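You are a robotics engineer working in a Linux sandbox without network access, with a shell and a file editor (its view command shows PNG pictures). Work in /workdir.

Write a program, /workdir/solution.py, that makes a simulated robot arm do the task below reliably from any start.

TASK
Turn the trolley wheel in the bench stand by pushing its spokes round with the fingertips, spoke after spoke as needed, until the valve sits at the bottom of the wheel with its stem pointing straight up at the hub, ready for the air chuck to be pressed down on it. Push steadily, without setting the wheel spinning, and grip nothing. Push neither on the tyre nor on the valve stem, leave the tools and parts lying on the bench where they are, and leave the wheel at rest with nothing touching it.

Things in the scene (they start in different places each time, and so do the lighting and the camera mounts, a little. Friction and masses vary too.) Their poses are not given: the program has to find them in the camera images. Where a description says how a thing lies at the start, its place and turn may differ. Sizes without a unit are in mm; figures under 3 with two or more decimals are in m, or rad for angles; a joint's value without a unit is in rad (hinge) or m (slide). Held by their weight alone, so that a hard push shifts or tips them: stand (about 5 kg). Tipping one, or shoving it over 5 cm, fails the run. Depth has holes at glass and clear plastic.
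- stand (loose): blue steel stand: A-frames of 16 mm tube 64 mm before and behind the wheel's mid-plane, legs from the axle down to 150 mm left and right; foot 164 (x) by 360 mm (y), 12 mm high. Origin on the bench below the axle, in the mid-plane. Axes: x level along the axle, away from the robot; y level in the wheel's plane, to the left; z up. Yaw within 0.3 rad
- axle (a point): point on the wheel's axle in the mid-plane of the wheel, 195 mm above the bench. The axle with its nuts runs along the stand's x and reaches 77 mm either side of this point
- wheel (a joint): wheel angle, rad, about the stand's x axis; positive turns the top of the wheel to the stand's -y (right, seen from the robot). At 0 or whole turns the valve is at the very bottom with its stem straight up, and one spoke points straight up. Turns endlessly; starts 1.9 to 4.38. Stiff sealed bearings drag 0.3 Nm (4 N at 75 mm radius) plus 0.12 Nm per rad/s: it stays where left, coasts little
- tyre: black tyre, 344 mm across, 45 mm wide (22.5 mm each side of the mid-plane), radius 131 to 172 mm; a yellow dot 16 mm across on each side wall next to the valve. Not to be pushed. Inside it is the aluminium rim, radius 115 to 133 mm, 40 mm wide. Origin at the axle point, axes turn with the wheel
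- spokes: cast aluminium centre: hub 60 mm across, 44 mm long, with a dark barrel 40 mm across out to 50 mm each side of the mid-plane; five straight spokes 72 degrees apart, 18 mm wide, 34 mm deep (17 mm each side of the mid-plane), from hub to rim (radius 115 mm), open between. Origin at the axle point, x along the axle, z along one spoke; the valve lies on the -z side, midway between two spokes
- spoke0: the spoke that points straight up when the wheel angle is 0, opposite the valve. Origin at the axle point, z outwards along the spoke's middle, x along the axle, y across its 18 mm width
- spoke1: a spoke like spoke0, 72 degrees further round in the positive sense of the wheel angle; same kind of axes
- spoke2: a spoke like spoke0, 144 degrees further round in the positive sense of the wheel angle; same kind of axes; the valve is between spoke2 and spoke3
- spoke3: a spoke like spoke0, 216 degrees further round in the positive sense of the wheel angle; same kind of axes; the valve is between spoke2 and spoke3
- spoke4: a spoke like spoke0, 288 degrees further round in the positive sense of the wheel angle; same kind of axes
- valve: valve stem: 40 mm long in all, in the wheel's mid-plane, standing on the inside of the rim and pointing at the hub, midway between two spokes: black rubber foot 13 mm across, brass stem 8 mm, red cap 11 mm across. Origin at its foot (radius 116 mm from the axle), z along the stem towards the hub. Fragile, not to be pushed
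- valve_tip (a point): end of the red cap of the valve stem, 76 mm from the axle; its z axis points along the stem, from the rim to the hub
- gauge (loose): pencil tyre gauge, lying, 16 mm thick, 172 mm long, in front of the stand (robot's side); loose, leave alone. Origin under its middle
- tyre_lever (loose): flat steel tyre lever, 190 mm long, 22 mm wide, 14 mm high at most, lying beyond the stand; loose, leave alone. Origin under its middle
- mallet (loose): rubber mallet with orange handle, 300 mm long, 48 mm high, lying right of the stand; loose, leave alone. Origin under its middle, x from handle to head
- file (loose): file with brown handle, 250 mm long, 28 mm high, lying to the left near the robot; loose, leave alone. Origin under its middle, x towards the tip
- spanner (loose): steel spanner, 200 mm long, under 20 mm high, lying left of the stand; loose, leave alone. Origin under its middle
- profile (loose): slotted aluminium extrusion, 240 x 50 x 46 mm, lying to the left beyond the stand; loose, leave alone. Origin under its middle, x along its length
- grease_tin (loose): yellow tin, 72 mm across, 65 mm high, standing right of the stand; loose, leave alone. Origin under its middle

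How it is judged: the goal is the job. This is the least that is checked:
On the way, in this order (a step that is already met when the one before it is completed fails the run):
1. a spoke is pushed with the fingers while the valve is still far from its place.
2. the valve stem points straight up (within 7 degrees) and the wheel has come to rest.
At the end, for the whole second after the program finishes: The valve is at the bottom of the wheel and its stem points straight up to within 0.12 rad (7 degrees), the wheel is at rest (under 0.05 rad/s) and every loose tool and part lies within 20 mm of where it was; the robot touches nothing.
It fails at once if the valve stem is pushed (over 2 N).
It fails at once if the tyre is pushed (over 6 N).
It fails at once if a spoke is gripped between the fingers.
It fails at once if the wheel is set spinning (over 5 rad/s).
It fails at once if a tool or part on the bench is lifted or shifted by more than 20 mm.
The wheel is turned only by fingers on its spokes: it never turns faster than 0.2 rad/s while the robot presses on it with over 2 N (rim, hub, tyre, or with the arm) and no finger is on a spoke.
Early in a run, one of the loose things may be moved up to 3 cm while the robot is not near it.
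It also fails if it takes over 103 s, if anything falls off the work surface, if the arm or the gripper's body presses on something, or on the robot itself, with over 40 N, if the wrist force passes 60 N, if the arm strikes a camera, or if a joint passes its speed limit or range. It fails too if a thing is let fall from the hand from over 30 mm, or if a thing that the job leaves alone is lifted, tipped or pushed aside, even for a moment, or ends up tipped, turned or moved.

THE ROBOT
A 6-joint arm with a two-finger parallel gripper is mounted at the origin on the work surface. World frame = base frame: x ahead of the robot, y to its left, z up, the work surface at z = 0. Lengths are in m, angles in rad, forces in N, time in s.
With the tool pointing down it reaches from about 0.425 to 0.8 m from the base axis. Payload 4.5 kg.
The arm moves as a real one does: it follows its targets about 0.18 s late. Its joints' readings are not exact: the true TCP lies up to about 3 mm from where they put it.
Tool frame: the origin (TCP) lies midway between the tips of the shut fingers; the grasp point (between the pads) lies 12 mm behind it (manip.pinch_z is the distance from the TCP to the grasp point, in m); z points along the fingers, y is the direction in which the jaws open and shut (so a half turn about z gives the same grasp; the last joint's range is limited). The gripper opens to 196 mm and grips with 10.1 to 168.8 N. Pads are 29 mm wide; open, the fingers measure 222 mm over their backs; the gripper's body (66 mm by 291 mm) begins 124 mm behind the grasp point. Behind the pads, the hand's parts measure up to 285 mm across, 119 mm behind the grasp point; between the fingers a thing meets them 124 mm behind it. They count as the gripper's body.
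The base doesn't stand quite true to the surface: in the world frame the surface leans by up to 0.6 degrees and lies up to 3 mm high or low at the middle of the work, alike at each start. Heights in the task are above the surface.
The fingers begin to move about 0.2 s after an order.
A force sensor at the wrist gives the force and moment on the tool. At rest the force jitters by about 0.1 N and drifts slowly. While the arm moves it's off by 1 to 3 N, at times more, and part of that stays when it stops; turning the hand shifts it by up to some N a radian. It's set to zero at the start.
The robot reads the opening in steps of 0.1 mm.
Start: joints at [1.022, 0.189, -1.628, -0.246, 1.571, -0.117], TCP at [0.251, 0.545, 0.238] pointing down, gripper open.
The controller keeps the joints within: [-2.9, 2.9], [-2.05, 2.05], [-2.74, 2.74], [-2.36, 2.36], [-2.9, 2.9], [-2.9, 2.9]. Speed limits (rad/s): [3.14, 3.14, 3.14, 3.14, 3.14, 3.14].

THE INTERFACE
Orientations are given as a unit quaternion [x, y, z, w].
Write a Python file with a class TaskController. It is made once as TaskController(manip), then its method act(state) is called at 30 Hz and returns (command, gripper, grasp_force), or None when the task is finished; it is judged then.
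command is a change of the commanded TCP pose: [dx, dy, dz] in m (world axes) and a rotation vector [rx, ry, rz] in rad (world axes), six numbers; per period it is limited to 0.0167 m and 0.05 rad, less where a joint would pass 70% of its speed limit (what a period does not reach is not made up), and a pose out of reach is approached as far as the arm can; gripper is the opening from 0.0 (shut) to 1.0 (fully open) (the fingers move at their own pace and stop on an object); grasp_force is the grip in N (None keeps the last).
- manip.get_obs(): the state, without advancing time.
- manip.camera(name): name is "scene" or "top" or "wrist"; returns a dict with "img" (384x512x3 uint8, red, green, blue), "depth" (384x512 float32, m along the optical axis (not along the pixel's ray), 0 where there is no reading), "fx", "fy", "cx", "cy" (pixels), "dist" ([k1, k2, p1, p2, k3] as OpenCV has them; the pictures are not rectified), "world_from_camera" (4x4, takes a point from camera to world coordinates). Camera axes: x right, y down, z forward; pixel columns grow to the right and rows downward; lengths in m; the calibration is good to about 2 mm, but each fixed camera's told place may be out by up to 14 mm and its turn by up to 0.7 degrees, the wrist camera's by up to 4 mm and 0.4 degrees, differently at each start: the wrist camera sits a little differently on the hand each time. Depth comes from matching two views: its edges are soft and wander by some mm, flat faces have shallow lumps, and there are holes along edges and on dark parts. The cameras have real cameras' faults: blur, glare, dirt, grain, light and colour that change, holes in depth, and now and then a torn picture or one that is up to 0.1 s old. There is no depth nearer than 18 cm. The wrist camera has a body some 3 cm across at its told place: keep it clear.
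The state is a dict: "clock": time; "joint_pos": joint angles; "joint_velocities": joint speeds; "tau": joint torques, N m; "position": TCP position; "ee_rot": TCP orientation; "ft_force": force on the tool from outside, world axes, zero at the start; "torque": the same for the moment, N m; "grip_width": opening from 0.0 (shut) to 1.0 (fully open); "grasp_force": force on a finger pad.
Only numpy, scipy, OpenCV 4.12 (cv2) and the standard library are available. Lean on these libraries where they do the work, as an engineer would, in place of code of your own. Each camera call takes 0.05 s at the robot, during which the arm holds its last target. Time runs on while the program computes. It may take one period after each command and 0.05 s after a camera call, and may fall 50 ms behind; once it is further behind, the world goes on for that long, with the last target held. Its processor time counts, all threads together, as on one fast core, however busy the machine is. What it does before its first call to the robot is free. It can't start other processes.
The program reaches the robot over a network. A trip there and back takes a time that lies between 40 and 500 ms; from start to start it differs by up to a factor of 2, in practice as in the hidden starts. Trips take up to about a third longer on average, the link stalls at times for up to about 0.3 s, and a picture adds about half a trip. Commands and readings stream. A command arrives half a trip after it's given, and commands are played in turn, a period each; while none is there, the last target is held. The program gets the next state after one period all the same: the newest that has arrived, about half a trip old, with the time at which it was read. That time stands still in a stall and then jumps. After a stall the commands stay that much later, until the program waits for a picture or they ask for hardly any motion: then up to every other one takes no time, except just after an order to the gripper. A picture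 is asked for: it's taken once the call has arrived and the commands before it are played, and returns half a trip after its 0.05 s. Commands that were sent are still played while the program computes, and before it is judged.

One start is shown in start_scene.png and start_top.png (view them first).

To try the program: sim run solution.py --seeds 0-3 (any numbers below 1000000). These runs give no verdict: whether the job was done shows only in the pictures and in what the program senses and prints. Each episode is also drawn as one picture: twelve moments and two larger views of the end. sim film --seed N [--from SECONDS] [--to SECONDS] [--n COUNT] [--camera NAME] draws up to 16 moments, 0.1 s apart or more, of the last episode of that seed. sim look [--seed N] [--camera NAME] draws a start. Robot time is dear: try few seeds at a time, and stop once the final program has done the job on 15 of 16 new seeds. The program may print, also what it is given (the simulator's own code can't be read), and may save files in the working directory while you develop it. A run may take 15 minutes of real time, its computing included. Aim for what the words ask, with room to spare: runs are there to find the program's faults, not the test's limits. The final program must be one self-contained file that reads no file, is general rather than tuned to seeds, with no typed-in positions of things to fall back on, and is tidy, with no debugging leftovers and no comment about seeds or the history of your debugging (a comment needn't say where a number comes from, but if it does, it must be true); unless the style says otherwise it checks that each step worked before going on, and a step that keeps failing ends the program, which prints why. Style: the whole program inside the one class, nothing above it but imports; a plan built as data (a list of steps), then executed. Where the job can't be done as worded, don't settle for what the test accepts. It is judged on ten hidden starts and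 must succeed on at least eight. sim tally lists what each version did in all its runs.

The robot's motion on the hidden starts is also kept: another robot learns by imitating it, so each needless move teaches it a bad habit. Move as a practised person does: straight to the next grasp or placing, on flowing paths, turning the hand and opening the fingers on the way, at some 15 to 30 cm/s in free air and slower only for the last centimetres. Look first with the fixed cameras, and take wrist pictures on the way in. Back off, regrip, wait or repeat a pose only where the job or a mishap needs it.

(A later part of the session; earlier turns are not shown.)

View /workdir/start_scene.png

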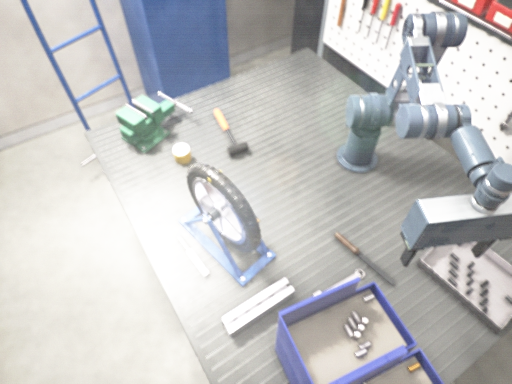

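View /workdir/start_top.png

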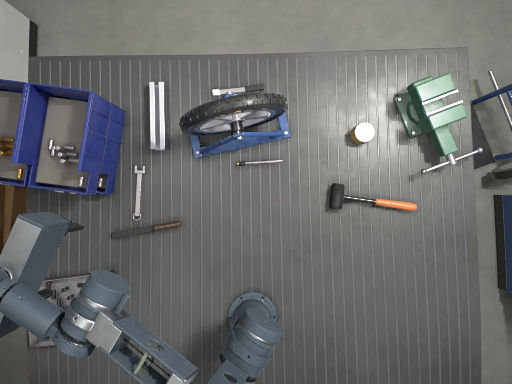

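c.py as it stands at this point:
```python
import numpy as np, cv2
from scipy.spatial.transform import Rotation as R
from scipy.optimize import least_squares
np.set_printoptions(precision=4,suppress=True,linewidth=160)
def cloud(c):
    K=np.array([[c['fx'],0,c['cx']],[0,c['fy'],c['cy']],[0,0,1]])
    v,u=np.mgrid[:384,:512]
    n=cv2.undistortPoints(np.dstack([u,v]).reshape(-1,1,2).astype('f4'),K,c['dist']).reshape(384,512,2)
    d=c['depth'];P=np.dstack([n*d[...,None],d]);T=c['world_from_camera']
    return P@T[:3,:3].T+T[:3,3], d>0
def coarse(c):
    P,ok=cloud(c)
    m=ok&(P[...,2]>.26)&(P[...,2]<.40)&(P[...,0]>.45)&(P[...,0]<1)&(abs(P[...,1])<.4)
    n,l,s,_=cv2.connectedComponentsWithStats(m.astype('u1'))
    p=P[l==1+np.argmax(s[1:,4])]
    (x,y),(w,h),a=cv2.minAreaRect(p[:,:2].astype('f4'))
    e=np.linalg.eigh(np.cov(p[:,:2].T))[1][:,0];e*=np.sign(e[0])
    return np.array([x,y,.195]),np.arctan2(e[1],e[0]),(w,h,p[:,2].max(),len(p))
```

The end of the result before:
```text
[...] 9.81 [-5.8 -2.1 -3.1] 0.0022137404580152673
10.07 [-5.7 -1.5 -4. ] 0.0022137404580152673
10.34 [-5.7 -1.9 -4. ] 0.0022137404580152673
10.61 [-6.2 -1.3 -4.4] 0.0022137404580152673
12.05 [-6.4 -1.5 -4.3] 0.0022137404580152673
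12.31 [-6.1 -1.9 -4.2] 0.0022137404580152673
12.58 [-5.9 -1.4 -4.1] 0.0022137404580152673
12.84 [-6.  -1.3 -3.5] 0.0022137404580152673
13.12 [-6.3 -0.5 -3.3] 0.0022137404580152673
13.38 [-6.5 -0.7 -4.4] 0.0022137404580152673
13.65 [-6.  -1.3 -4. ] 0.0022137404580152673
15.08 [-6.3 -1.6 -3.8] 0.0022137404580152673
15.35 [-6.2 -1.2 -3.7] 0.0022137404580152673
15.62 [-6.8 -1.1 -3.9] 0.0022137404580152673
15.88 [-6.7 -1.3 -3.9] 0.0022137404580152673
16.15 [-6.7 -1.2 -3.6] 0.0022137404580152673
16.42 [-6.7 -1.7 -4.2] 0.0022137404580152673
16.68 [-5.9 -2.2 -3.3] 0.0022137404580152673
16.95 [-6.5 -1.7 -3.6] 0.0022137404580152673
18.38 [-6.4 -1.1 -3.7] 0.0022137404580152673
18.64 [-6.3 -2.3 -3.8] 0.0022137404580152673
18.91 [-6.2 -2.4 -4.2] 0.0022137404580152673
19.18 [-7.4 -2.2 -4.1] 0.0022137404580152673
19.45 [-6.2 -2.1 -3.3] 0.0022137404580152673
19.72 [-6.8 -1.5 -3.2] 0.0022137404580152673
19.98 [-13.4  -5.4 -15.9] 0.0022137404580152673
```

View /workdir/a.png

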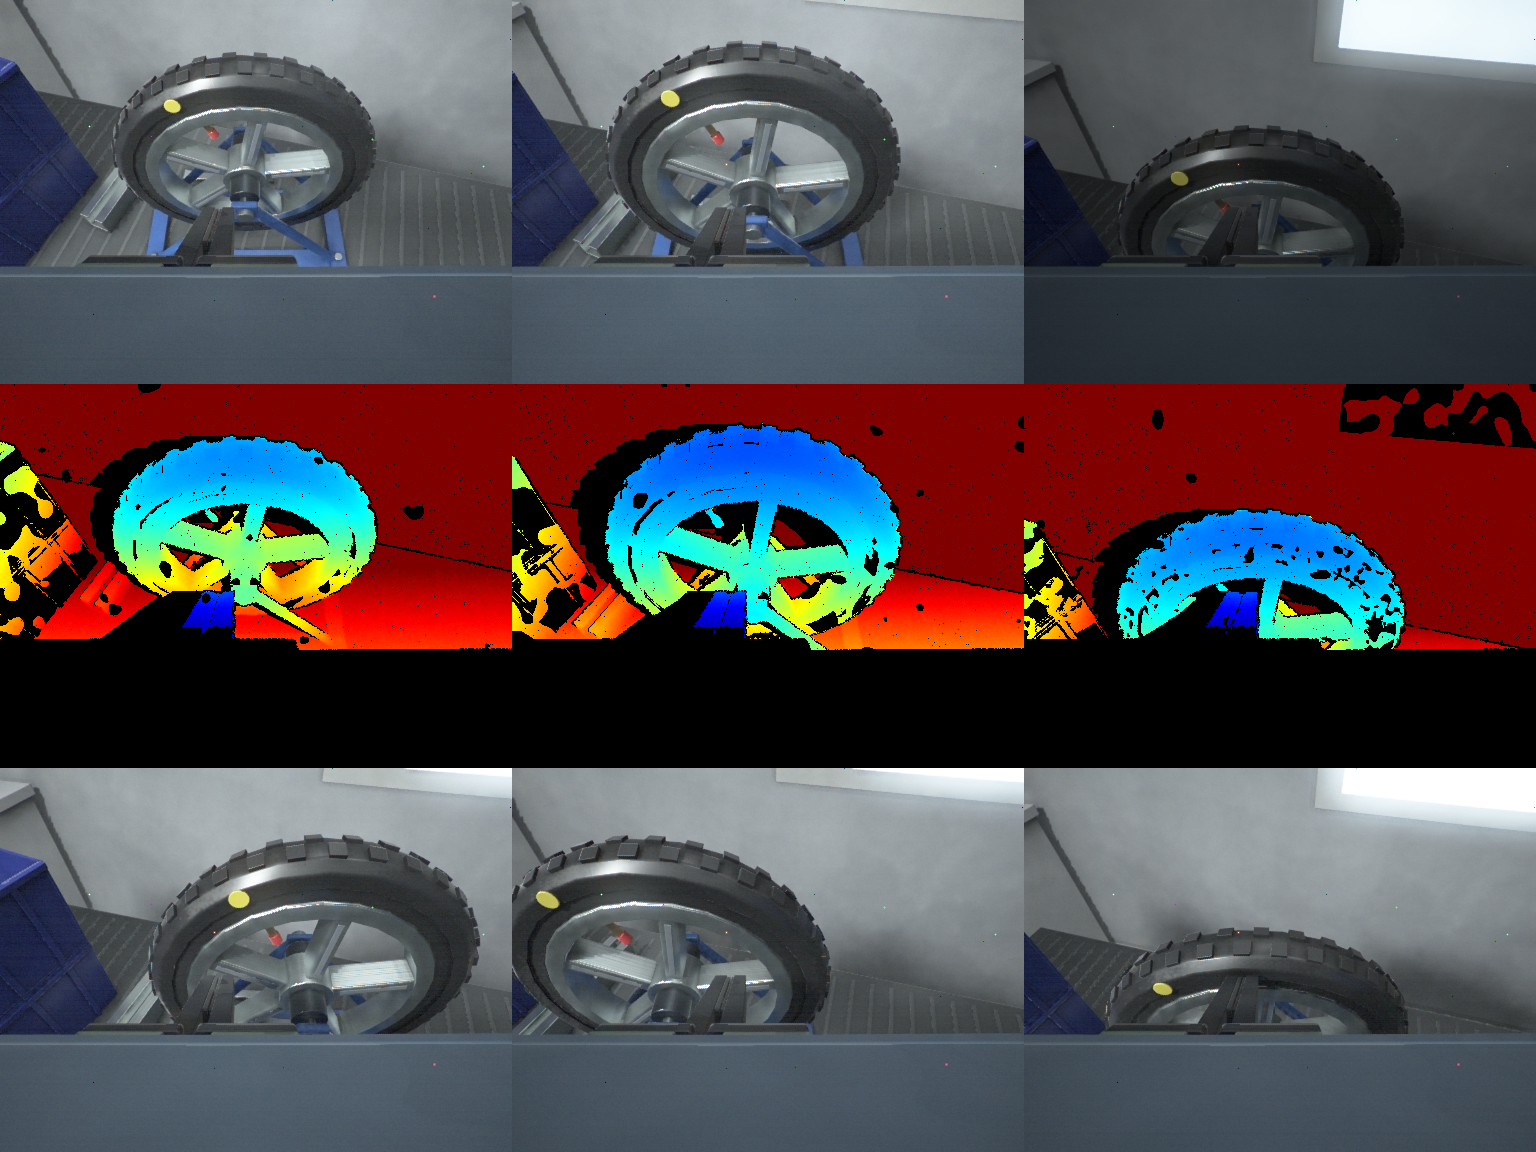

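```bash
cd /workdir; cat > kin.py <<'E'
from c import *
import pickle
def fk(q,g):
    h,a2,a3,d4,d5,d6,a1=g
    Rz=R.from_euler('z',q[0]).as_matrix()
    u=lambda t:np.array([np.sin(t),0,np.cos(t)])
    t3=q[1]-q[2];t4=t3+q[3]
    p=np.array([a1,d4,h])+a2*u(q[1])+a3*u(t3)+d5*u(t4)
    M=(R.from_euler('y',t4)*R.from_euler('z',q[4]-np.pi/2)*R.from_euler('y',np.pi/2)*R.from_euler('z',q[5]+np.pi)).as_matrix()
    return Rz@(p+d6*M[:,2]),Rz@M
if __name__=='__main__':
    top,log,pics=pickle.load(open('d/q_0.270.pkl','rb'))
    L=log[::5]
    for l in L[::12]: print((R.from_matrix(fk(l['joint_pos'],np.ones(7))[1]).inv()*R.from_quat(l['ee_rot'])).as_rotvec())
    r=least_squares(lambda g:np.concatenate([fk(l['joint_pos'],g)[0]-l['position'] for l in L]),np.ones(7)*.2)
    print(r.x,abs(r.fun).max())
    for st,w,_,_ in pics:
        T=np.eye(4);T[:3,:3]=R.from_quat(st['ee_rot']).as_matrix();T[:3,3]=st['position']
        C=np.linalg.inv(T)@w['world_from_camera'];print(C[:3,3],R.from_matrix(C[:3,:3]).as_rotvec())
E
python kin.py
```

```text
[-0. -0. -0.]
[-0. -0.  0.]
[-0. -0.  0.]
[-0. -0.  0.]
[ 0. -0.  0.]
[-0. -0.  0.]
[-0. -0.  0.]
[-0. -0.  0.]
[ 0.2644  0.3739  0.3106  0.0701  0.2245  0.3176 -0.    ] 3.885780586188048e-16
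[ 0.0821  0.0215 -0.2453] [-0.1789 -0.1789  1.5638]
[ 0.0821  0.0213 -0.2452] [-0.1792 -0.1793  1.5634]
[ 0.0822  0.0212 -0.2454] [-0.179  -0.1791  1.5634]
[ 0.082   0.021  -0.2453] [-0.1795 -0.1794  1.5634]
[ 0.0821  0.0216 -0.2454] [-0.1792 -0.1793  1.5633]
[ 0.0822  0.0211 -0.2453] [-0.1797 -0.1795  1.5635]
```

```bash
cd /workdir; cat > ik.py <<'E'
from c import *
from kin import fk
g=[.2644,.3739,.3106,.0701,.2245,.3176,0]
def ik(p,M):
    h,a2,a3,d4,d5,d6,_=g
    w=p-d6*M[:,2];r=np.hypot(*w[:2]);q1=np.arctan2(w[1],w[0])-np.arcsin(d4/r)
    N=R.from_euler('z',-q1).as_matrix()@M;z=N[:,2]
    t4=np.arctan2(-z[2],z[0]);q5=np.pi/2+np.arcsin(z[1])
    x=np.sqrt(r*r-d4*d4)-d5*np.sin(t4);y=w[2]-h-d5*np.cos(t4)
    q3=-np.arccos((x*x+y*y-a2*a2-a3*a3)/(2*a2*a3))
    q2=np.arctan2(x,y)-np.arctan2(a3*np.sin(-q3),a2+a3*np.cos(q3))
    return np.array([q1,q2,q3,t4-q2+q3,q5]),x,y+h
def rot(yaw,t): return (R.from_euler('z',yaw)*R.from_euler('y',-np.radians(90-t))*R.from_euler('x',np.pi)).as_matrix()
if __name__=='__main__':
  print(ik(np.array([.7097,.1342,.195])+R.from_euler('z',.27).apply([-.15,0,.12]),rot(.27,45)))
  for X in(.64,.67,.72):
   for t in(20,25,30,35,40,45):
    s=''
    for loc in([0,0,.075],[-.05,0,.10],[0,.07,.04],[0,-.07,.04],[0,.08,0],[-.05,.08,.03],[-.12,0,.12],[-.15,0,.15]):
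      Q=np.array([ik(np.array([X,y,.195])+R.from_euler('z',a).apply(loc),rot(a,t))[0] for y in(-.12,0,.14) for a in(-.3,0,.3)])
      s+=' | %.2f %.2f'%(Q[:,2].min(),Q[:,3].min())
    print(X,t,s)
E
python ik.py
```

```text
(array([-0.1034, -0.0081, -2.5236, -1.6945,  1.8317]), np.float64(0.17898539176367262), np.float64(0.38659391884546457))
0.64 20  | -2.34 -2.96 | -2.53 -3.09 | -2.35 -3.04 | -2.31 -3.06 | -2.30 -3.13 | -2.51 -3.29 | -2.80 -3.43 | -2.94 -3.55
0.64 25  | -2.40 -2.80 | -2.58 -2.91 | -2.43 -2.90 | -2.38 -2.93 | -2.39 -3.01 | -2.60 -3.16 | -2.83 -3.20 | -2.95 -3.20
0.64 30  | -2.43 -2.62 | -2.60 -2.68 | -2.48 -2.73 | -2.43 -2.77 | -2.46 -2.87 | -2.65 -2.99 | -2.84 -2.85 | -2.92 -2.67
0.64 35  | -2.44 -2.40 | -2.60 -2.41 | -2.50 -2.52 | -2.46 -2.57 | -2.49 -2.68 | -2.67 -2.75 | -2.81 -2.44 | -2.85 -2.21
0.64 40  | -2.42 -2.16 | -2.56 -2.13 | -2.49 -2.30 | -2.46 -2.34 | -2.50 -2.46 | -2.67 -2.49 | -2.75 -2.08 | -2.75 -1.84
0.64 45  | -2.38 -1.92 | -2.51 -1.85 | -2.46 -2.07 | -2.44 -2.10 | -2.48 -2.22 | -2.64 -2.22 | -2.66 -1.76 | -2.65 -1.53
0.67 20  | -2.24 -2.85 | -2.43 -2.97 | -2.26 -2.93 | -2.22 -2.95 | -2.21 -3.01 | -2.41 -3.15 | -2.68 -3.22 | -2.80 -3.26
0.67 25  | -2.30 -2.70 | -2.48 -2.79 | -2.33 -2.79 | -2.29 -2.82 | -2.29 -2.89 | -2.49 -3.02 | -2.72 -3.00 | -2.83 -2.96
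0.67 30  | -2.33 -2.52 | -2.50 -2.58 | -2.38 -2.62 | -2.34 -2.66 | -2.36 -2.75 | -2.54 -2.84 | -2.73 -2.71 | -2.81 -2.57
0.67 35  | -2.34 -2.32 | -2.50 -2.34 | -2.40 -2.43 | -2.36 -2.47 | -2.39 -2.57 | -2.57 -2.62 | -2.71 -2.38 | -2.76 -2.19
0.67 40  | -2.32 -2.10 | -2.47 -2.08 | -2.39 -2.22 | -2.36 -2.26 | -2.40 -2.36 | -2.57 -2.39 | -2.66 -2.05 | -2.69 -1.86
0.67 45  | -2.29 -1.87 | -2.42 -1.82 | -2.36 -2.00 | -2.34 -2.03 | -2.38 -2.14 | -2.54 -2.15 | -2.59 -1.76 | -2.59 -1.57
0.72 20  | -2.08 -2.69 | -2.27 -2.79 | -2.10 -2.76 | -2.06 -2.78 | -2.04 -2.83 | -2.25 -2.95 | -2.51 -2.98 | -2.63 -2.98
0.72 25  | -2.13 -2.55 | -2.31 -2.63 | -2.16 -2.62 | -2.13 -2.65 | -2.13 -2.72 | -2.32 -2.81 | -2.55 -2.78 | -2.65 -2.73
0.72 30  | -2.16 -2.38 | -2.33 -2.44 | -2.21 -2.46 | -2.17 -2.50 | -2.19 -2.57 | -2.37 -2.65 | -2.57 -2.54 | -2.65 -2.45
0.72 35  | -2.17 -2.20 | -2.33 -2.22 | -2.23 -2.29 | -2.20 -2.33 | -2.22 -2.41 | -2.40 -2.46 | -2.55 -2.28 | -2.61 -2.14
0.72 40  | -2.16 -2.00 | -2.31 -2.00 | -2.22 -2.10 | -2.20 -2.13 | -2.23 -2.22 | -2.40 -2.25 | -2.51 -2.00 | -2.55 -1.86
0.72 45  | -2.12 -1.79 | -2.26 -1.77 | -2.20 -1.90 | -2.18 -1.93 | -2.22 -2.02 | -2.37 -2.04 | -2.45 -1.74 | -2.48 -1.60
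```

```bash
cd /workdir; cat > fit.py <<'E'
from c import *
import pickle
top,log,pics=pickle.load(open('d/q_0.270.pkl','rb'))
def loc(P,p): return (P-p[:3])@R.from_euler('z',p[3]).as_matrix()
def box(a,b): return np.hypot(np.maximum(a,0),np.maximum(b,0))+np.minimum(np.maximum(a,b),0)
def sdf(P,p):
    x,y,z=loc(P,p).T;r=np.hypot(y,z);a=(np.arctan2(-y,z)-p[4]+np.pi/5)%(2*np.pi/5)-np.pi/5
    return np.min([np.hypot(x,r-.149)-.0225,box(abs(x)-.02,abs(r-.124)-.009),box(abs(x)-.022,r-.03),box(abs(x)-.05,r-.02),np.maximum(box(abs(x)-.017,abs(r*np.sin(a))-.009),r-.12)],0)
out=[]
for i,(st,w,_,_) in enumerate(pics):
    P,ok=cloud(w);P=P[ok];T=(P-st['position'])@R.from_quat(st['ee_rot']).as_matrix()
    f=(abs(T[:,0])<.03)&(abs(T[:,1])<.04)&(T[:,2]<.006)
    p=np.array([.7097,.1342,.195,.27,.2]);L=loc(P,p);m=(abs(L[:,0])<.05)&(np.hypot(L[:,1],L[:,2])<.19)&~f&(P[:,2]>.04)
    Q=P[m][::8]
    for s in(.006,.002): p=least_squares(lambda p:sdf(Q,p),p,loss='cauchy',f_scale=s,x_scale=[1,1,1,8,12]).x
    print(p,np.degrees(p[4]),np.median(abs(sdf(Q,p))))
    if i<3:
        L=loc(P[m],p);im=np.zeros((600,1800,3),'u1')
        for x,y,z in L:
            cv2.circle(im,(int(np.hypot(y,z)*3000),int(300+x*3000)),0,(255,255,255))
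            cv2.circle(im,(int(900-y*1600),int(300-z*1600)),0,(255,255,255) if x<-.012 else (0,0,255))
        for x,y,z in T[f]:
            cv2.circle(im,(int(1350+y*5000),int(100-z*5000)),0,(255,255,255));cv2.circle(im,(int(1650+x*5000),int(100-z*5000)),0,(255,255,255))
        for k in range(-3,4):
            for c0 in(1350,1650): cv2.line(im,(c0+50*k,60),(c0+50*k,100),(0,255,0))
        cv2.circle(im,(447,300),67,(0,255,0));cv2.rectangle(im,(345,240),(399,360),(0,255,0))
        out.append(im)
cv2.imwrite('a.png',np.vstack(out[:2]))
cv2.imwrite('b.png',np.hstack([cv2.resize(pics[0][1]['img'][180:280,160:280,::-1],None,fx=6,fy=6,interpolation=cv2.INTER_CUBIC),cv2.resize(cv2.imread('w.png')[180:280,320:440],None,fx=6,fy=6,interpolation=cv2.INTER_CUBIC)])*np.float32(1.8))
E
python fit.py
```

View /workdir/a.png

View /workdir/b.png

```text
[0.7051 0.1179 0.1963 0.2745 0.161 ] 9.223544151160693 0.0009851369179200795
[0.7051 0.1177 0.1963 0.2746 0.161 ] 9.222310555148537 0.0009019349886053938
[0.7049 0.1178 0.1968 0.2755 0.1793] 10.275831882285262 0.0008469671909037274
[0.7052 0.1175 0.1961 0.276  0.1608] 9.215041979212193 0.0008671194461359073
[0.7049 0.117  0.1964 0.2731 0.1534] 8.788175332099142 0.0008748700404921442
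[0.7069 0.1178 0.1973 0.2756 0.1289] 7.386256321485095 0.0009821193236750625
[ WARN:0@2.768] global loadsave.cpp:1063 imwrite_ Unsupported depth image for selected encoder is fallbacked to CV_8U.
```

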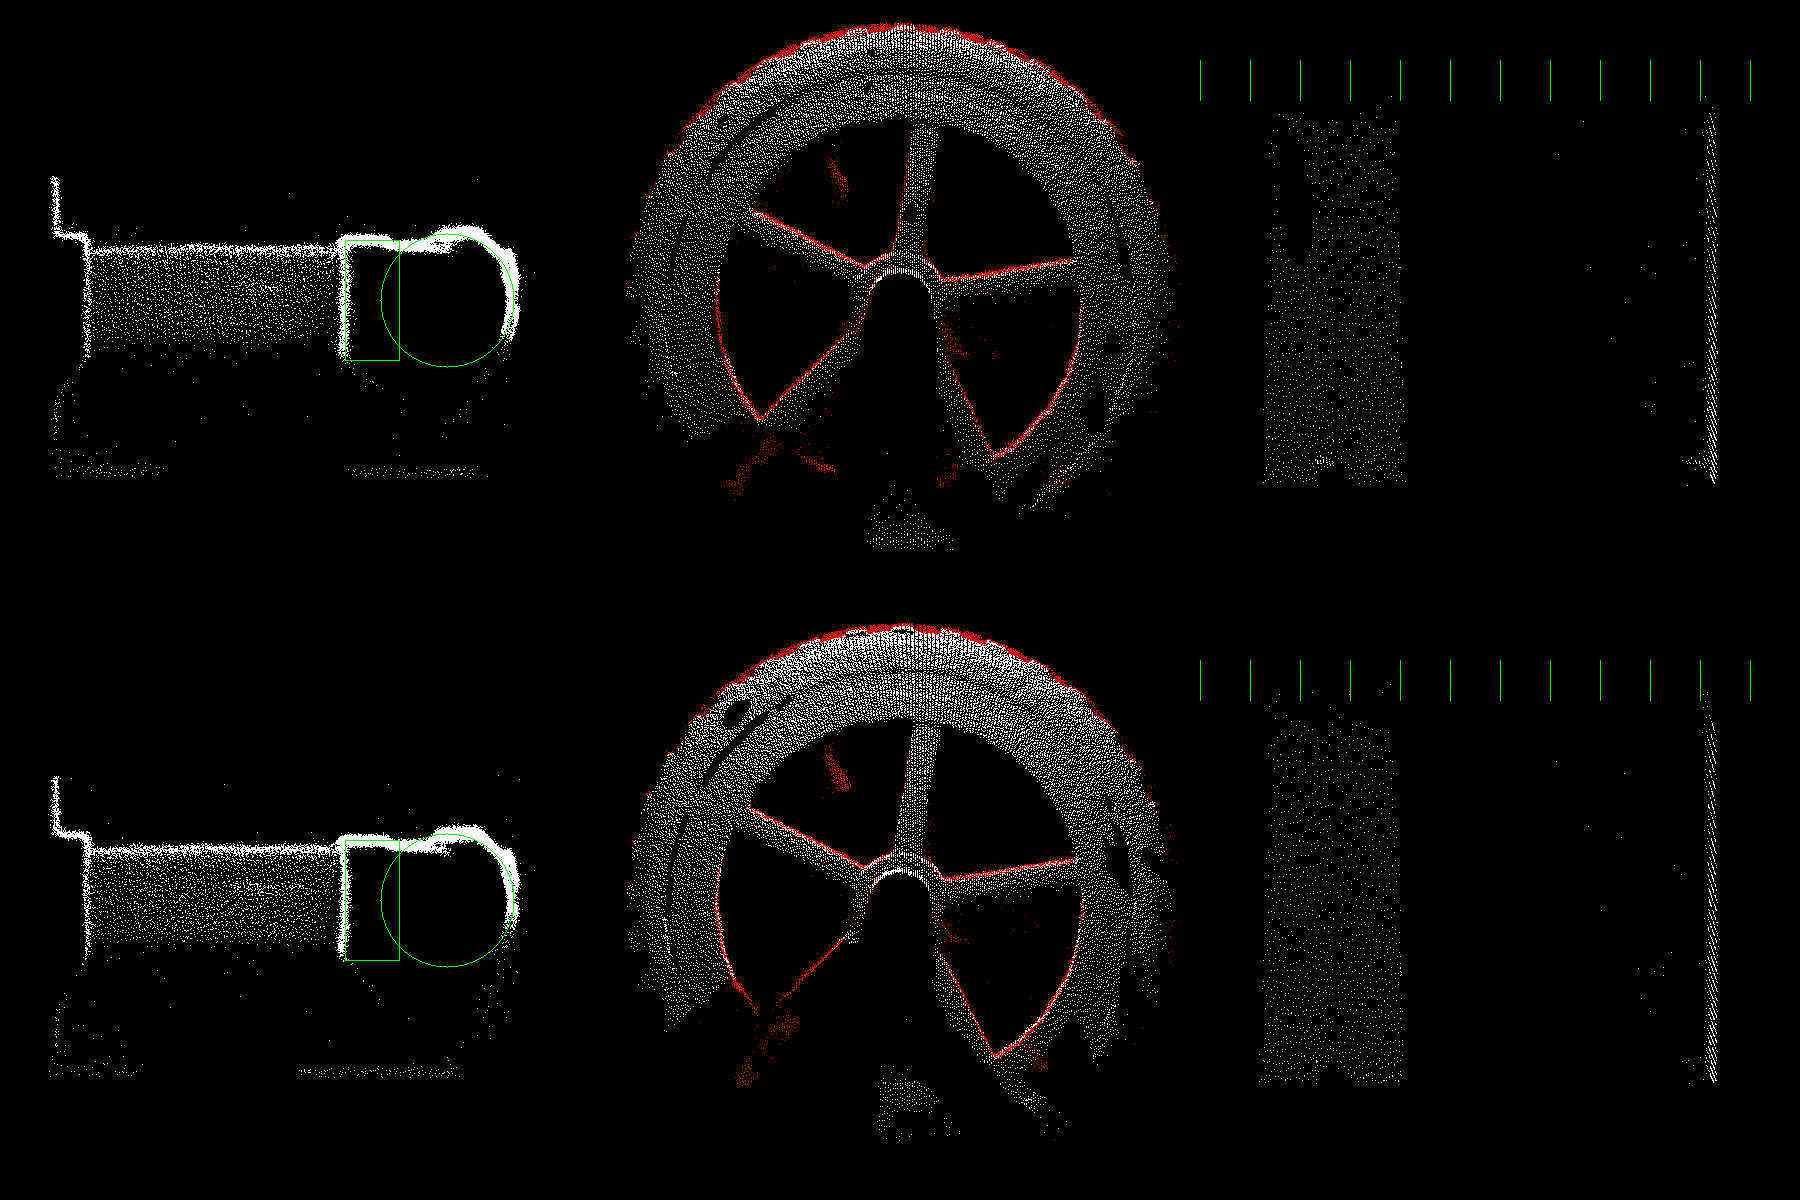

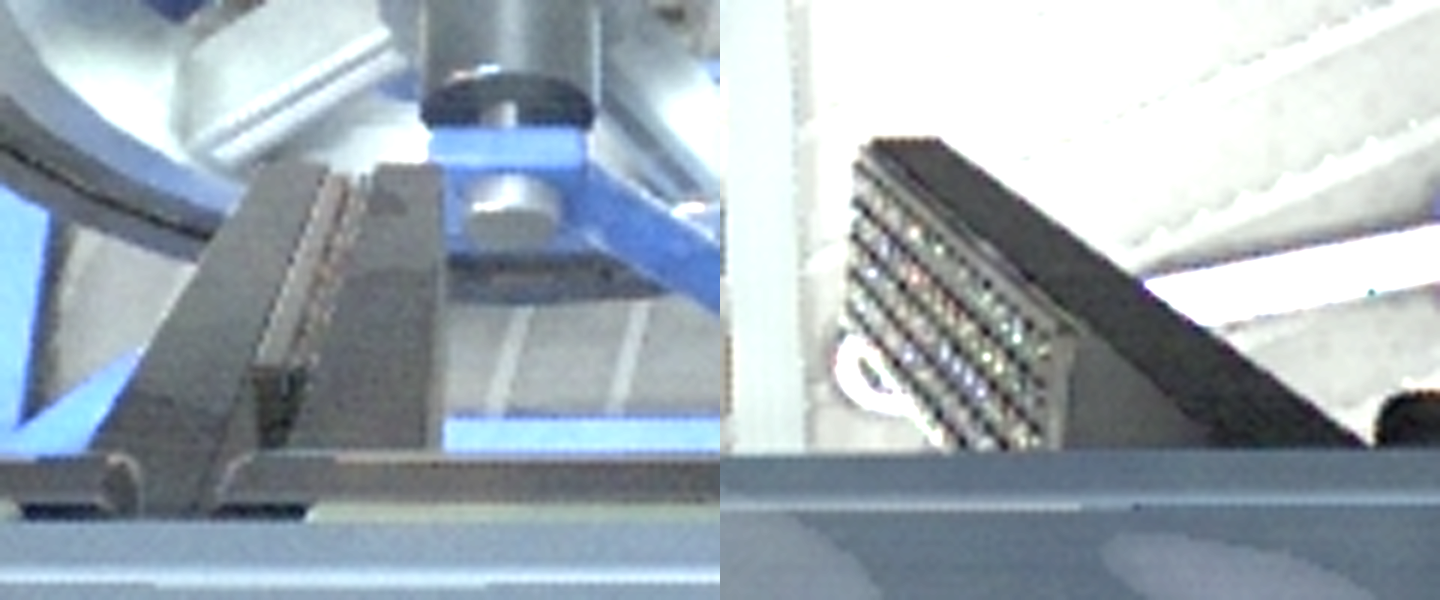

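```bash
cd /workdir; cat > solution.py <<'E'
import cv2
import numpy as np
from scipy import ndimage
from scipy.optimize import brentq, least_squares
from scipy.spatial.transform import Rotation


class TaskController:
    """Turns the wheel with shut fingertips until its valve is at the bottom.

    The top camera finds the wheel; the wrist camera gives its exact pose and
    angle. The fingers enter a gap that does not hold the valve and push the
    spoke ahead of them over the top of the wheel, the shorter way round.

    Wheel frame: origin at the axle point, axes as the stand's. A bearing is an
    angle about the axle from straight up, in the sense of the wheel angle.
    """

    # The wheel (m, rad).
    AXLE_HEIGHT = 0.195
    TYRE_RADIUS = 0.172
    SPOKE_PITCH = 2 * np.pi / 5
    SPOKE_HALF_WIDTH = 0.009
    SPOKE_HALF_DEPTH = 0.017

    # The shut fingers. Depths run along them, from the spokes' near faces.
    FINGER_HALF_WIDTH = 0.0145
    FINGER_HALF_THICKNESS = 0.013
    TILT = np.radians(43)  # below level; a flatter hand takes joint 4 to its limit
    PUSH_RADIUS = 0.078
    PUSH_DEPTH = 0.022
    CLEAR_DEPTH = -0.036
    REST_DEPTH = -0.09
    VIEW_DEPTH = -0.14

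    # Strokes (rad).
    LONGEST_STROKE = np.radians(125)
    HANDOVER = np.radians(84)  # turn left for the second of two strokes
    STANDOFF = np.radians(8)  # from the spoke, on the way in and out
    HANDOVER_TOLERANCE = np.radians(10)
    STROKE_TOLERANCE = np.radians(2.5)
    GOAL_TOLERANCE = np.radians(4)

    # Motion (s, m/s, N).
    PERIOD = 1 / 30
    SETTLE_TIME = 0.2
    TRANSIT_SPEED = 0.28
    FREE_SPEED = 0.18
    ENTRY_SPEED = 0.10
    PUSH_SPEED = 0.075
    TOUCH_SPEED = 0.035
    FORCE_LIMIT = 25.0
    GRIP_FORCE = 20.0

    TRIES = 3

    def __init__(self, manip):
        self.manip = manip
        self.state = None
        self.position = self.rotation = None  # commanded TCP pose
        self.centre = self.yaw = None  # the wheel's pose
        self.angle = None  # wheel angle, 0 at the goal
        self.contact = None  # (gap, sense) of the push the fingers rest in
        self.camera_shift = np.zeros(3)  # wrist camera correction, tool axes
        self.commands = self.run()

    def act(self, state):
        self.state = state
        return next(self.commands, None)

    # ---- The plan ----

    def run(self):
        self.adopt_pose(self.state)
        try:
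            yield from self.execute(self.survey_plan())
            for _ in range(self.TRIES):
                yield from self.execute(self.turning_plan())
                if abs(self.angle) < self.GOAL_TOLERANCE:
                    print(f"Done: the valve is {np.degrees(self.angle):+.1f} deg from the bottom.")
                    return
            print(f"Giving up: the valve stays {np.degrees(self.angle):+.1f} deg from the bottom.")
        except RuntimeError as error:
            print(f"Giving up: {error}.")
            if self.contact is not None:
                yield from self.withdraw()

    def survey_plan(self):
        return [("find the wheel", self.find_wheel, ()),
                ("bring the hand before the wheel", self.approach, ()),
                ("find the valve", self.find_valve, ())]

    def turning_plan(self):
        """One or two strokes. A gap is named by its bearing at wheel angle 0."""
        sense = -np.sign(self.angle)
        plan = []
        if abs(self.angle) > self.LONGEST_STROKE:
            plan.append(("push the spoke behind the valve", self.push,
                         (1.5 * sense * self.SPOKE_PITCH, -sense * self.HANDOVER,
                          self.HANDOVER_TOLERANCE)))
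        return plan + [("push the valve to the bottom", self.push,
                        (0.5 * sense * self.SPOKE_PITCH, 0.0, self.STROKE_TOLERANCE)),
                       ("withdraw", self.withdraw, ()),
                       ("check the wheel", self.measure_wheel, ())]

    def execute(self, plan):
        """Runs the steps. A step yields commands and returns its fault, if any."""
        for name, step, arguments in plan:
            for _ in range(self.TRIES):
                fault = yield from step(*arguments)
                if fault is None:
                    break
                print(f"{name}: {fault}")
            else:
                raise RuntimeError(f"could not {name} ({fault})")

    # ---- The steps ----

    def find_wheel(self):
        for camera in ("top", "scene"):
            pose = self.locate_tyre(self.cloud(self.manip.camera(camera)))
            if pose is not None:
                self.centre, self.yaw = pose[:3], pose[3]
                return None
        yield from self.settle()
        return "the fixed cameras show no tyre"

    def approach(self):
        fault = yield from self.travel(
            [(self.tip(0.0, self.VIEW_DEPTH), self.TRANSIT_SPEED)], blend=0.8)
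        return fault

    def find_valve(self):
        yield from self.settle()
        picture = self.manip.camera("wrist")
        state = self.manip.get_obs()
        if np.linalg.norm(state["position"] - self.position) > 0.005:
            yield from self.settle()
            self.adopt_pose(self.state)
            return "the arm is not where it was sent"
        self.calibrate_camera(picture, state)
        points = self.wrist_cloud(picture)
        pose = self.locate_tyre(points)
        pose = None if pose is None else self.fit_wheel(points, pose)
        if pose is None:
            return "the wrist camera shows no clear wheel"
        self.centre, self.yaw = pose[:3], pose[3]
        self.angle = self.identify_valve(picture, pose[4])
        return "neither the yellow dot nor the red cap stands out" if self.angle is None else None

    def push(self, gap, goal, tolerance):
        """Turns the wheel to the angle `goal` with the fingers in `gap`."""
        if abs(goal - self.angle) < tolerance:
            return None
        sense = np.sign(goal - self.angle)
        spoke = gap + sense * self.SPOKE_PITCH / 2
        start = self.touching_bearing(self.angle + spoke, sense)
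        end = self.touching_bearing(goal + spoke, sense)
        bearing, _ = self.tip_coordinates()
        if self.contact == (gap, sense):
            legs = self.arc(bearing, bearing + end - start, self.TOUCH_SPEED)
        else:
            entry = start - sense * self.STANDOFF
            if self.contact is not None and self.contact[0] == gap:
                legs = self.arc(bearing, entry, self.PUSH_SPEED)
            else:
                legs = self.exit_legs() + [
                    (self.tip(entry, self.CLEAR_DEPTH), self.FREE_SPEED),
                    (self.tip(entry, self.PUSH_DEPTH), self.ENTRY_SPEED)]
            ease = sense * min(self.STANDOFF, abs(end - start)) / 2
            legs += (self.arc(entry, start + ease, self.TOUCH_SPEED)
                     + self.arc(start + ease, end - ease, self.PUSH_SPEED)
                     + self.arc(end - ease, end, self.TOUCH_SPEED))
        self.contact = (gap, sense)
        fault = yield from self.travel(legs)
        if fault is not None:
            raise RuntimeError(f"a push was blocked ({fault})")
        self.angle = goal
        yield from self.execute([("measure the turn", self.measure_wheel, ())])
        if abs(goal - self.angle) > tolerance:
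            return f"the wheel is {np.degrees(self.angle - goal):+.1f} deg from its aim"
        return None

    def withdraw(self):
        bearing, _ = self.tip_coordinates()
        legs = self.exit_legs() + [(self.tip(bearing, self.REST_DEPTH), self.FREE_SPEED)]
        self.contact = None
        return (yield from self.travel(legs))

    def measure_wheel(self):
        """Updates the wheel's pose and angle; the angle must be known to half a pitch."""
        yield from self.settle()
        points = self.wrist_cloud(self.manip.camera("wrist"))
        pose = self.fit_wheel(points, np.r_[self.centre, self.yaw])
        if pose is None:
            return "the wrist camera shows no clear wheel"
        self.centre, self.yaw = pose[:3], pose[3]
        self.angle += self.wrap(pose[4] - self.angle, self.SPOKE_PITCH)
        return None

    # ---- Geometry of the push ----

    @staticmethod
    def wrap(angle, period=2 * np.pi):
        return (angle + period / 2) % period - period / 2

    @staticmethod
    def yaw_matrix(yaw):
        return Rotation.from_euler("z", yaw).as_matrix()

    def to_world(self, x, radius, bearing):
        local = np.array([x, -radius * np.sin(bearing), radius * np.cos(bearing)])
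        return self.centre + self.yaw_matrix(self.yaw) @ local

    def hand_rotation(self):
        """Fingers slanting down into the wheel, jaws level, camera on top."""
        return Rotation.from_euler("xyz", [np.pi, self.TILT - np.pi / 2, self.yaw])

    def tip(self, bearing, depth):
        """The TCP when the fingers' axis meets the push circle at `bearing`."""
        on_circle = self.to_world(-self.SPOKE_HALF_DEPTH, self.PUSH_RADIUS, bearing)
        return on_circle + self.hand_rotation().apply([0, 0, depth])

    def tip_coordinates(self):
        """Bearing and depth of the commanded TCP."""
        x, y, z = (self.position - self.centre) @ self.yaw_matrix(self.yaw)
        depth = (x + self.SPOKE_HALF_DEPTH) / np.cos(self.TILT)
        return np.arctan2(-y, z + depth * np.sin(self.TILT)), depth

    def touching_bearing(self, spoke, sense):
        """The fingers' bearing when they touch the spoke at bearing `spoke` from behind."""
        above = self.FINGER_HALF_WIDTH / np.cos(self.TILT)
        below = self.FINGER_HALF_WIDTH * np.cos(self.TILT) + self.PUSH_DEPTH * np.sin(self.TILT)
        corners = np.array([(side * self.FINGER_HALF_THICKNESS, height)
                            for side in (-1, 1) for height in (above, -below)])
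        ahead = sense * np.array([np.cos(spoke), -np.sin(spoke)])

        def overlap(lag):
            return (np.max(corners @ ahead) + self.SPOKE_HALF_WIDTH
                    - self.PUSH_RADIUS * np.sin(lag))

        return spoke - sense * brentq(overlap, 0, np.pi / 2)

    def arc(self, start, end, speed):
        count = 2 + int(abs(end - start) / 0.05)
        return [(self.tip(bearing, self.PUSH_DEPTH), speed)
                for bearing in np.linspace(start, end, count)[1:]]

    def exit_legs(self):
        """Off the spoke and out of the wheel; nothing if the fingers are outside."""
        if self.contact is None:
            return []
        bearing, depth = self.tip_coordinates()
        bearing -= self.contact[1] * self.STANDOFF / 2
        return [(self.tip(bearing, max(depth - 0.01, self.CLEAR_DEPTH)), self.ENTRY_SPEED),
                (self.tip(bearing, self.CLEAR_DEPTH), self.FREE_SPEED)]

    # ---- Motion ----

    def adopt_pose(self, state):
        self.position = np.array(state["position"])
        self.rotation = Rotation.from_quat(state["ee_rot"])

    def travel(self, legs, blend=0.3):
        """Flows through the (point, speed) legs, turning the hand on the first.

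        Corners, start and stop are rounded over `blend` seconds. Returns a
        fault if the wrist force rises past the limit.
        """
        points = np.array([self.position] + [point for point, _ in legs])
        durations = np.linalg.norm(np.diff(points, axis=0), axis=1) / [speed for _, speed in legs]
        times = np.r_[0, np.cumsum(durations)]
        turns = np.zeros_like(points)
        turns[1:] = (self.hand_rotation() * self.rotation.inv()).as_rotvec()
        ticks = np.arange(np.ceil(times[-1] / self.PERIOD) + 1) * self.PERIOD
        window = np.hanning(round(blend / self.PERIOD) + 2)[1:-1]
        moves = np.column_stack([
            np.convolve(np.diff(np.interp(ticks, times, column)), window / window.sum())
            for column in np.hstack([points, turns]).T])
        resting_force = np.array(self.state["ft_force"])
        for move in moves:
            force = np.linalg.norm(self.state["ft_force"] - resting_force)
            if force > self.FORCE_LIMIT:
                return f"the wrist force changed by {force:.0f} N"
            self.position = self.position + move[:3]
            self.rotation = Rotation.from_rotvec(move[3:]) * self.rotation
            yield move, 0.0, self.GRIP_FORCE
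        return None

    def settle(self):
        """Lets the arm catch up with its target."""
        for _ in range(round(self.SETTLE_TIME / self.PERIOD)):
            yield np.zeros(6), 0.0, self.GRIP_FORCE

    # ---- Vision ----

    @staticmethod
    def intrinsics(picture):
        return np.array([[picture["fx"], 0, picture["cx"]],
                         [0, picture["fy"], picture["cy"]], [0, 0, 1]])

    def cloud(self, picture, stride=2):
        """World points of every `stride`-th pixel that has a depth."""
        depth = picture["depth"][::stride, ::stride]
        rows, columns = np.nonzero(depth > 0)
        if len(rows) == 0:
            return np.empty((0, 3))
        pixels = stride * np.column_stack([columns, rows]).astype(np.float32)
        rays = cv2.undistortPoints(pixels[:, None], self.intrinsics(picture), picture["dist"])[:, 0]
        points = np.column_stack([rays, np.ones(len(rays))]) * depth[rows, columns, None]
        pose = picture["world_from_camera"]
        return points @ pose[:3, :3].T + pose[:3, 3]

    def wrist_cloud(self, picture):
        """The wrist camera's corrected world points, without the fingers."""
        points = self.cloud(picture) + self.rotation.apply(self.camera_shift)
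        x, y, z = ((points - self.position) @ self.rotation.as_matrix()).T
        return points[(abs(x) > 0.022) | (abs(y) > 0.02) | (z > 0.006)]

    def calibrate_camera(self, picture, state):
        """Takes the camera's mounting error from where it sees the shut fingers."""
        axes = Rotation.from_quat(state["ee_rot"]).as_matrix()
        x, y, z = ((self.cloud(picture, stride=1) - state["position"]) @ axes).T
        face = (abs(x - self.FINGER_HALF_WIDTH) < 0.01) & (abs(y) < 0.025) & (abs(z + 0.03) < 0.02)
        if face.sum() < 200:
            return
        low, high = np.percentile(y[face], [2, 98])
        self.camera_shift[0] = self.FINGER_HALF_WIDTH - np.median(x[face])
        if abs(high - low - 2 * self.FINGER_HALF_THICKNESS) < 0.003:
            self.camera_shift[1] = -(low + high) / 2

    def locate_tyre(self, points):
        """Rough (x, y, z, yaw) of the wheel from the tyre's upper arch, or None."""
        floor, crown = self.AXLE_HEIGHT + 0.07, self.AXLE_HEIGHT + self.TYRE_RADIUS
        chord = 2 * np.sqrt(self.TYRE_RADIUS ** 2 - 0.07 ** 2)
        points = points[(points[:, 2] > floor) & (points[:, 2] < crown + 0.06)
                        & (abs(points[:, :2]).max(axis=1) < 1.0)]
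        cells = tuple(((points[:, :2] + 1.0) / 0.01).astype(int).T)
        occupied = np.zeros((200, 200), bool)
        occupied[cells] = True
        labels = ndimage.label(ndimage.binary_dilation(occupied))[0][cells]
        found = []
        for label in np.flatnonzero(np.bincount(labels) > 100):
            blob = points[labels == label]
            normal = np.linalg.eigh(np.cov(blob[:, :2].T))[1][:, 0]
            yaw = self.wrap(np.arctan2(normal[1], normal[0]), np.pi)
            low, high = np.percentile(blob @ self.yaw_matrix(yaw), [1, 99], axis=0)
            misfit = np.linalg.norm([high[0] - low[0] - 0.045, high[1] - low[1] - chord,
                                     high[2] - crown])
            if misfit < 0.07 and abs(yaw) < 0.5:
                middle = self.yaw_matrix(yaw) @ (low + high) / 2
                found.append((misfit, middle[0], middle[1], self.AXLE_HEIGHT, yaw))
        return np.array(min(found)[1:]) if found else None

    def cylindrical(self, points, pose):
        """Axial place, radius and bearing of world points about a wheel pose."""
        x, y, z = ((points - pose[:3]) @ self.yaw_matrix(pose[3])).T
        return x, np.hypot(y, z), np.arctan2(-y, z)

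    def wheel_distance(self, pose, points):
        """Signed distance to the wheel at (x, y, z, yaw[, angle]); spokes need the angle."""
        def box(a, b):
            return np.hypot(np.maximum(a, 0), np.maximum(b, 0)) + np.minimum(np.maximum(a, b), 0)

        x, radius, bearing = self.cylindrical(points, pose)
        x = abs(x)
        tyre = box(x - 0.0065, abs(radius - 0.1515) - 0.0035) - 0.016
        rim = box(x - 0.020, abs(radius - 0.124) - 0.009)
        hub = np.minimum(box(x - 0.022, radius - 0.030), box(x - 0.050, radius - 0.020))
        parts = [tyre, rim, hub]
        if len(pose) > 4:
            across = abs(radius * np.sin(self.wrap(bearing - pose[4], self.SPOKE_PITCH)))
            spokes = box(x - self.SPOKE_HALF_DEPTH, across - self.SPOKE_HALF_WIDTH)
            parts.append(np.maximum(spokes, radius - 0.12))
        return np.min(parts, axis=0)

    def fit_wheel(self, points, pose):
        """Refines a rough pose to (x, y, z, yaw, angle up to a pitch), or None."""
        def refine(guess, sample, scale):
            return least_squares(self.wheel_distance, guess, args=(sample,), loss="cauchy",
                                 f_scale=scale, x_scale="jac", ftol=1e-4, max_nfev=15).x

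        def thin(sample, count):
            return sample[::1 + len(sample) // count]

        x, radius, _ = self.cylindrical(points, pose)
        near = (abs(x) < 0.045) & (radius < self.TYRE_RADIUS + 0.015) & (points[:, 2] > 0.05)
        points, ring = points[near], points[near & (radius > 0.11)]
        if len(ring) < 500:
            return None
        ring = thin(ring, 800)
        pose = refine(pose, ring, 0.004)
        x, radius, bearing = self.cylindrical(points, pose)
        between = (abs(x) < 0.022) & (radius > 0.04) & (radius < 0.105)
        if between.sum() < 100:
            return None
        spokes = thin(points[between], 800)
        pose = np.r_[pose, np.angle(np.exp(5j * bearing[between]).sum()) / 5]
        for scale in (0.004, 0.0015):
            pose = refine(pose, np.vstack([ring, spokes]), scale)
        misfit = max(np.median(abs(self.wheel_distance(pose, part))) for part in (ring, spokes))
        return pose if misfit < 0.002 else None

    def identify_valve(self, picture, phase):
        """The wheel angle, of the five the spokes allow, that explains dot and cap."""
        red, green, blue = cv2.split(cv2.blur(picture["img"], (3, 3)).astype(np.float32))
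        brightness = red + green + blue + 60
        marks = [((np.minimum(red, green) - blue) / brightness, -0.0225, 0.150),
                 ((red - np.maximum(green, blue)) / brightness, 0.0, 0.082)]
        camera = np.linalg.inv(picture["world_from_camera"])
        shift = self.rotation.apply(self.camera_shift)
        angles = self.wrap(phase + self.SPOKE_PITCH * np.arange(5))
        scores = np.zeros(5)
        for colour, x, radius in marks:
            places = np.array([self.to_world(x, radius, angle + np.pi) - shift for angle in angles])
            pixels = cv2.projectPoints(places, cv2.Rodrigues(camera[:3, :3])[0], camera[:3, 3],
                                       self.intrinsics(picture), picture["dist"])[0][:, 0]
            for index, pixel in enumerate(pixels):
                patch = cv2.getRectSubPix(colour, (19, 19), tuple(map(float, pixel)))
                scores[index] += max(np.percentile(patch, 93) - np.median(colour), 0)
        second, best = np.sort(scores)[-2:]
        return angles[np.argmax(scores)] if best > max(2 * second, 0.05) else None
E
cat > off.py <<'E'
from c import *
import pickle,glob,time
from solution import TaskController as C
from ik import ik
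s=C(None)
for f in sorted(glob.glob('d/p_*')):
    o=pickle.load(open(f,'rb'));t=time.time();print(s.locate_tyre(s.cloud(o['top'])),s.locate_tyre(s.cloud(o['scene'])),time.time()-t)
P,ok=cloud(o['top']);m=ok&(P[...,1]>.3)&(P[...,0]>.5)&(P[...,0]<.9)&(P[...,2]>.1)&(P[...,2]<.33);print('bins',np.percentile(P[m],[1,99],axis=0))
top,log,pics=pickle.load(open('d/q_0.270.pkl','rb'))
for st,w,_,_ in pics:
    t=time.time();s.adopt_pose(st);s.calibrate_camera(w,st);P=s.wrist_cloud(w);p0=s.locate_tyre(P);p=s.fit_wheel(P,p0)
    s.centre,s.yaw=p[:3],p[3];print(s.camera_shift,p0,p,np.degrees(s.identify_valve(w,p[4])),time.time()-t)
# reach
class M: pass
for X in(.63,.66,.74):
  Q=[]
  for y in(-.13,0,.15):
   for yaw in(-.3,0,.3):
    for a in(-180,-126,-124,124,126,180):
      s=C(None);s.state=log[0];s.adopt_pose(log[0]);s.centre=np.array([X,y,.195]);s.yaw=yaw;s.angle=np.radians(a)
      s.measure_wheel=lambda: s.settle()
      n=0
      for g in(s.approach(),s.execute(s.turning_plan())):
        for _ in g:
          n+=1
          if n%4==0:Q.append(ik(s.position,s.rotation.as_matrix())[0])
  print(X,np.min(Q,0),np.max(Q,0),n/30)
for sp in range(-60,80,15):
    a=np.radians(sp);print(sp,np.degrees([s.touching_bearing(a,1),s.touching_bearing(a,1)-s.touching_bearing(a-s.SPOKE_PITCH,-1)]))
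E
python off.py
```

```text
[ 0.6613 -0.0895  0.195  -0.2995] [-0.428   0.1391  0.195  -0.0063] 0.0579829216003418
[0.6999 0.1307 0.195  0.2651] [-0.3957 -0.415   0.195  -0.0015] 0.04136967658996582
[ 0.6763 -0.024   0.195   0.0505] [ 0.6814 -0.0042  0.195   0.0886] 0.03196525573730469
[ 0.7156 -0.0133  0.195  -0.2481] [ 0.7013  0.0178  0.195  -0.2172] 0.038733482360839844
[ 0.6672  0.0035  0.195  -0.0474] [0.6705 0.0133 0.195  0.0204] 0.03500223159790039
[ 0.6938  0.0651  0.195  -0.2511] [ 0.7032  0.0966  0.195  -0.2254] 0.03973579406738281
bins [[0.5031 0.453  0.1192]
 [0.7837 0.81   0.271 ]]
[0.0019 0.0033 0.    ] [0.7    0.1141 0.195  0.2729] [0.7076 0.1152 0.1965 0.2753 0.1603] 153.18631144448722 0.18110370635986328
[0.002  0.0036 0.    ] [0.6985 0.1117 0.195  0.2752] [0.7076 0.1147 0.1968 0.2743 0.1598] 153.15401766986264 0.13573503494262695
[0.0019 0.0036 0.    ] [0.7001 0.1113 0.195  0.2803] [0.7073 0.1144 0.1966 0.2754 0.1587] 153.09027927409338 0.141404390335083
[0.0021 0.0036 0.    ] [0.6989 0.1153 0.195  0.2663] [0.7078 0.1145 0.1969 0.2748 0.1601] 153.17232224917225 0.12421059608459473
[0.002  0.0031 0.    ] [0.7019 0.1026 0.195  0.2898] [0.7072 0.1148 0.197  0.2747 0.1596] 153.1427475191949 0.15108823776245117
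[0.002  0.0036 0.    ] [0.7045 0.1108 0.195  0.2804] [0.7096 0.1149 0.1974 0.2745 0.116 ] 150.6449825034406 0.13396382331848145
0.63 [-0.8596 -0.7049 -2.6742 -2.4392  0.9884] [ 1.0214  0.6921 -1.6297 -0.2464  2.3055] 11.633333333333333
0.66 [-0.8015 -0.625  -2.5792 -2.3389  1.0078] [ 1.0214  0.7078 -1.6296 -0.2464  2.2814] 11.7
0.74 [-0.6755 -0.4488 -2.4126 -2.1144  1.0523] [ 1.0213  0.8018 -1.6293 -0.2463  2.2213] 11.866666666666667
-60 [-84.7618  19.146 ]
-45 [-69.3915  18.6889]
-30 [-52.7564  21.1329]
-15 [-35.0085  25.1212]
0 [-16.3827  26.9885]
15 [-6.1829 22.0333]
30 [ 4.9202 19.6023]
45 [17.2646 19.875 ]
60 [31.1154 22.8316]
75 [46.5984 26.4333]
```

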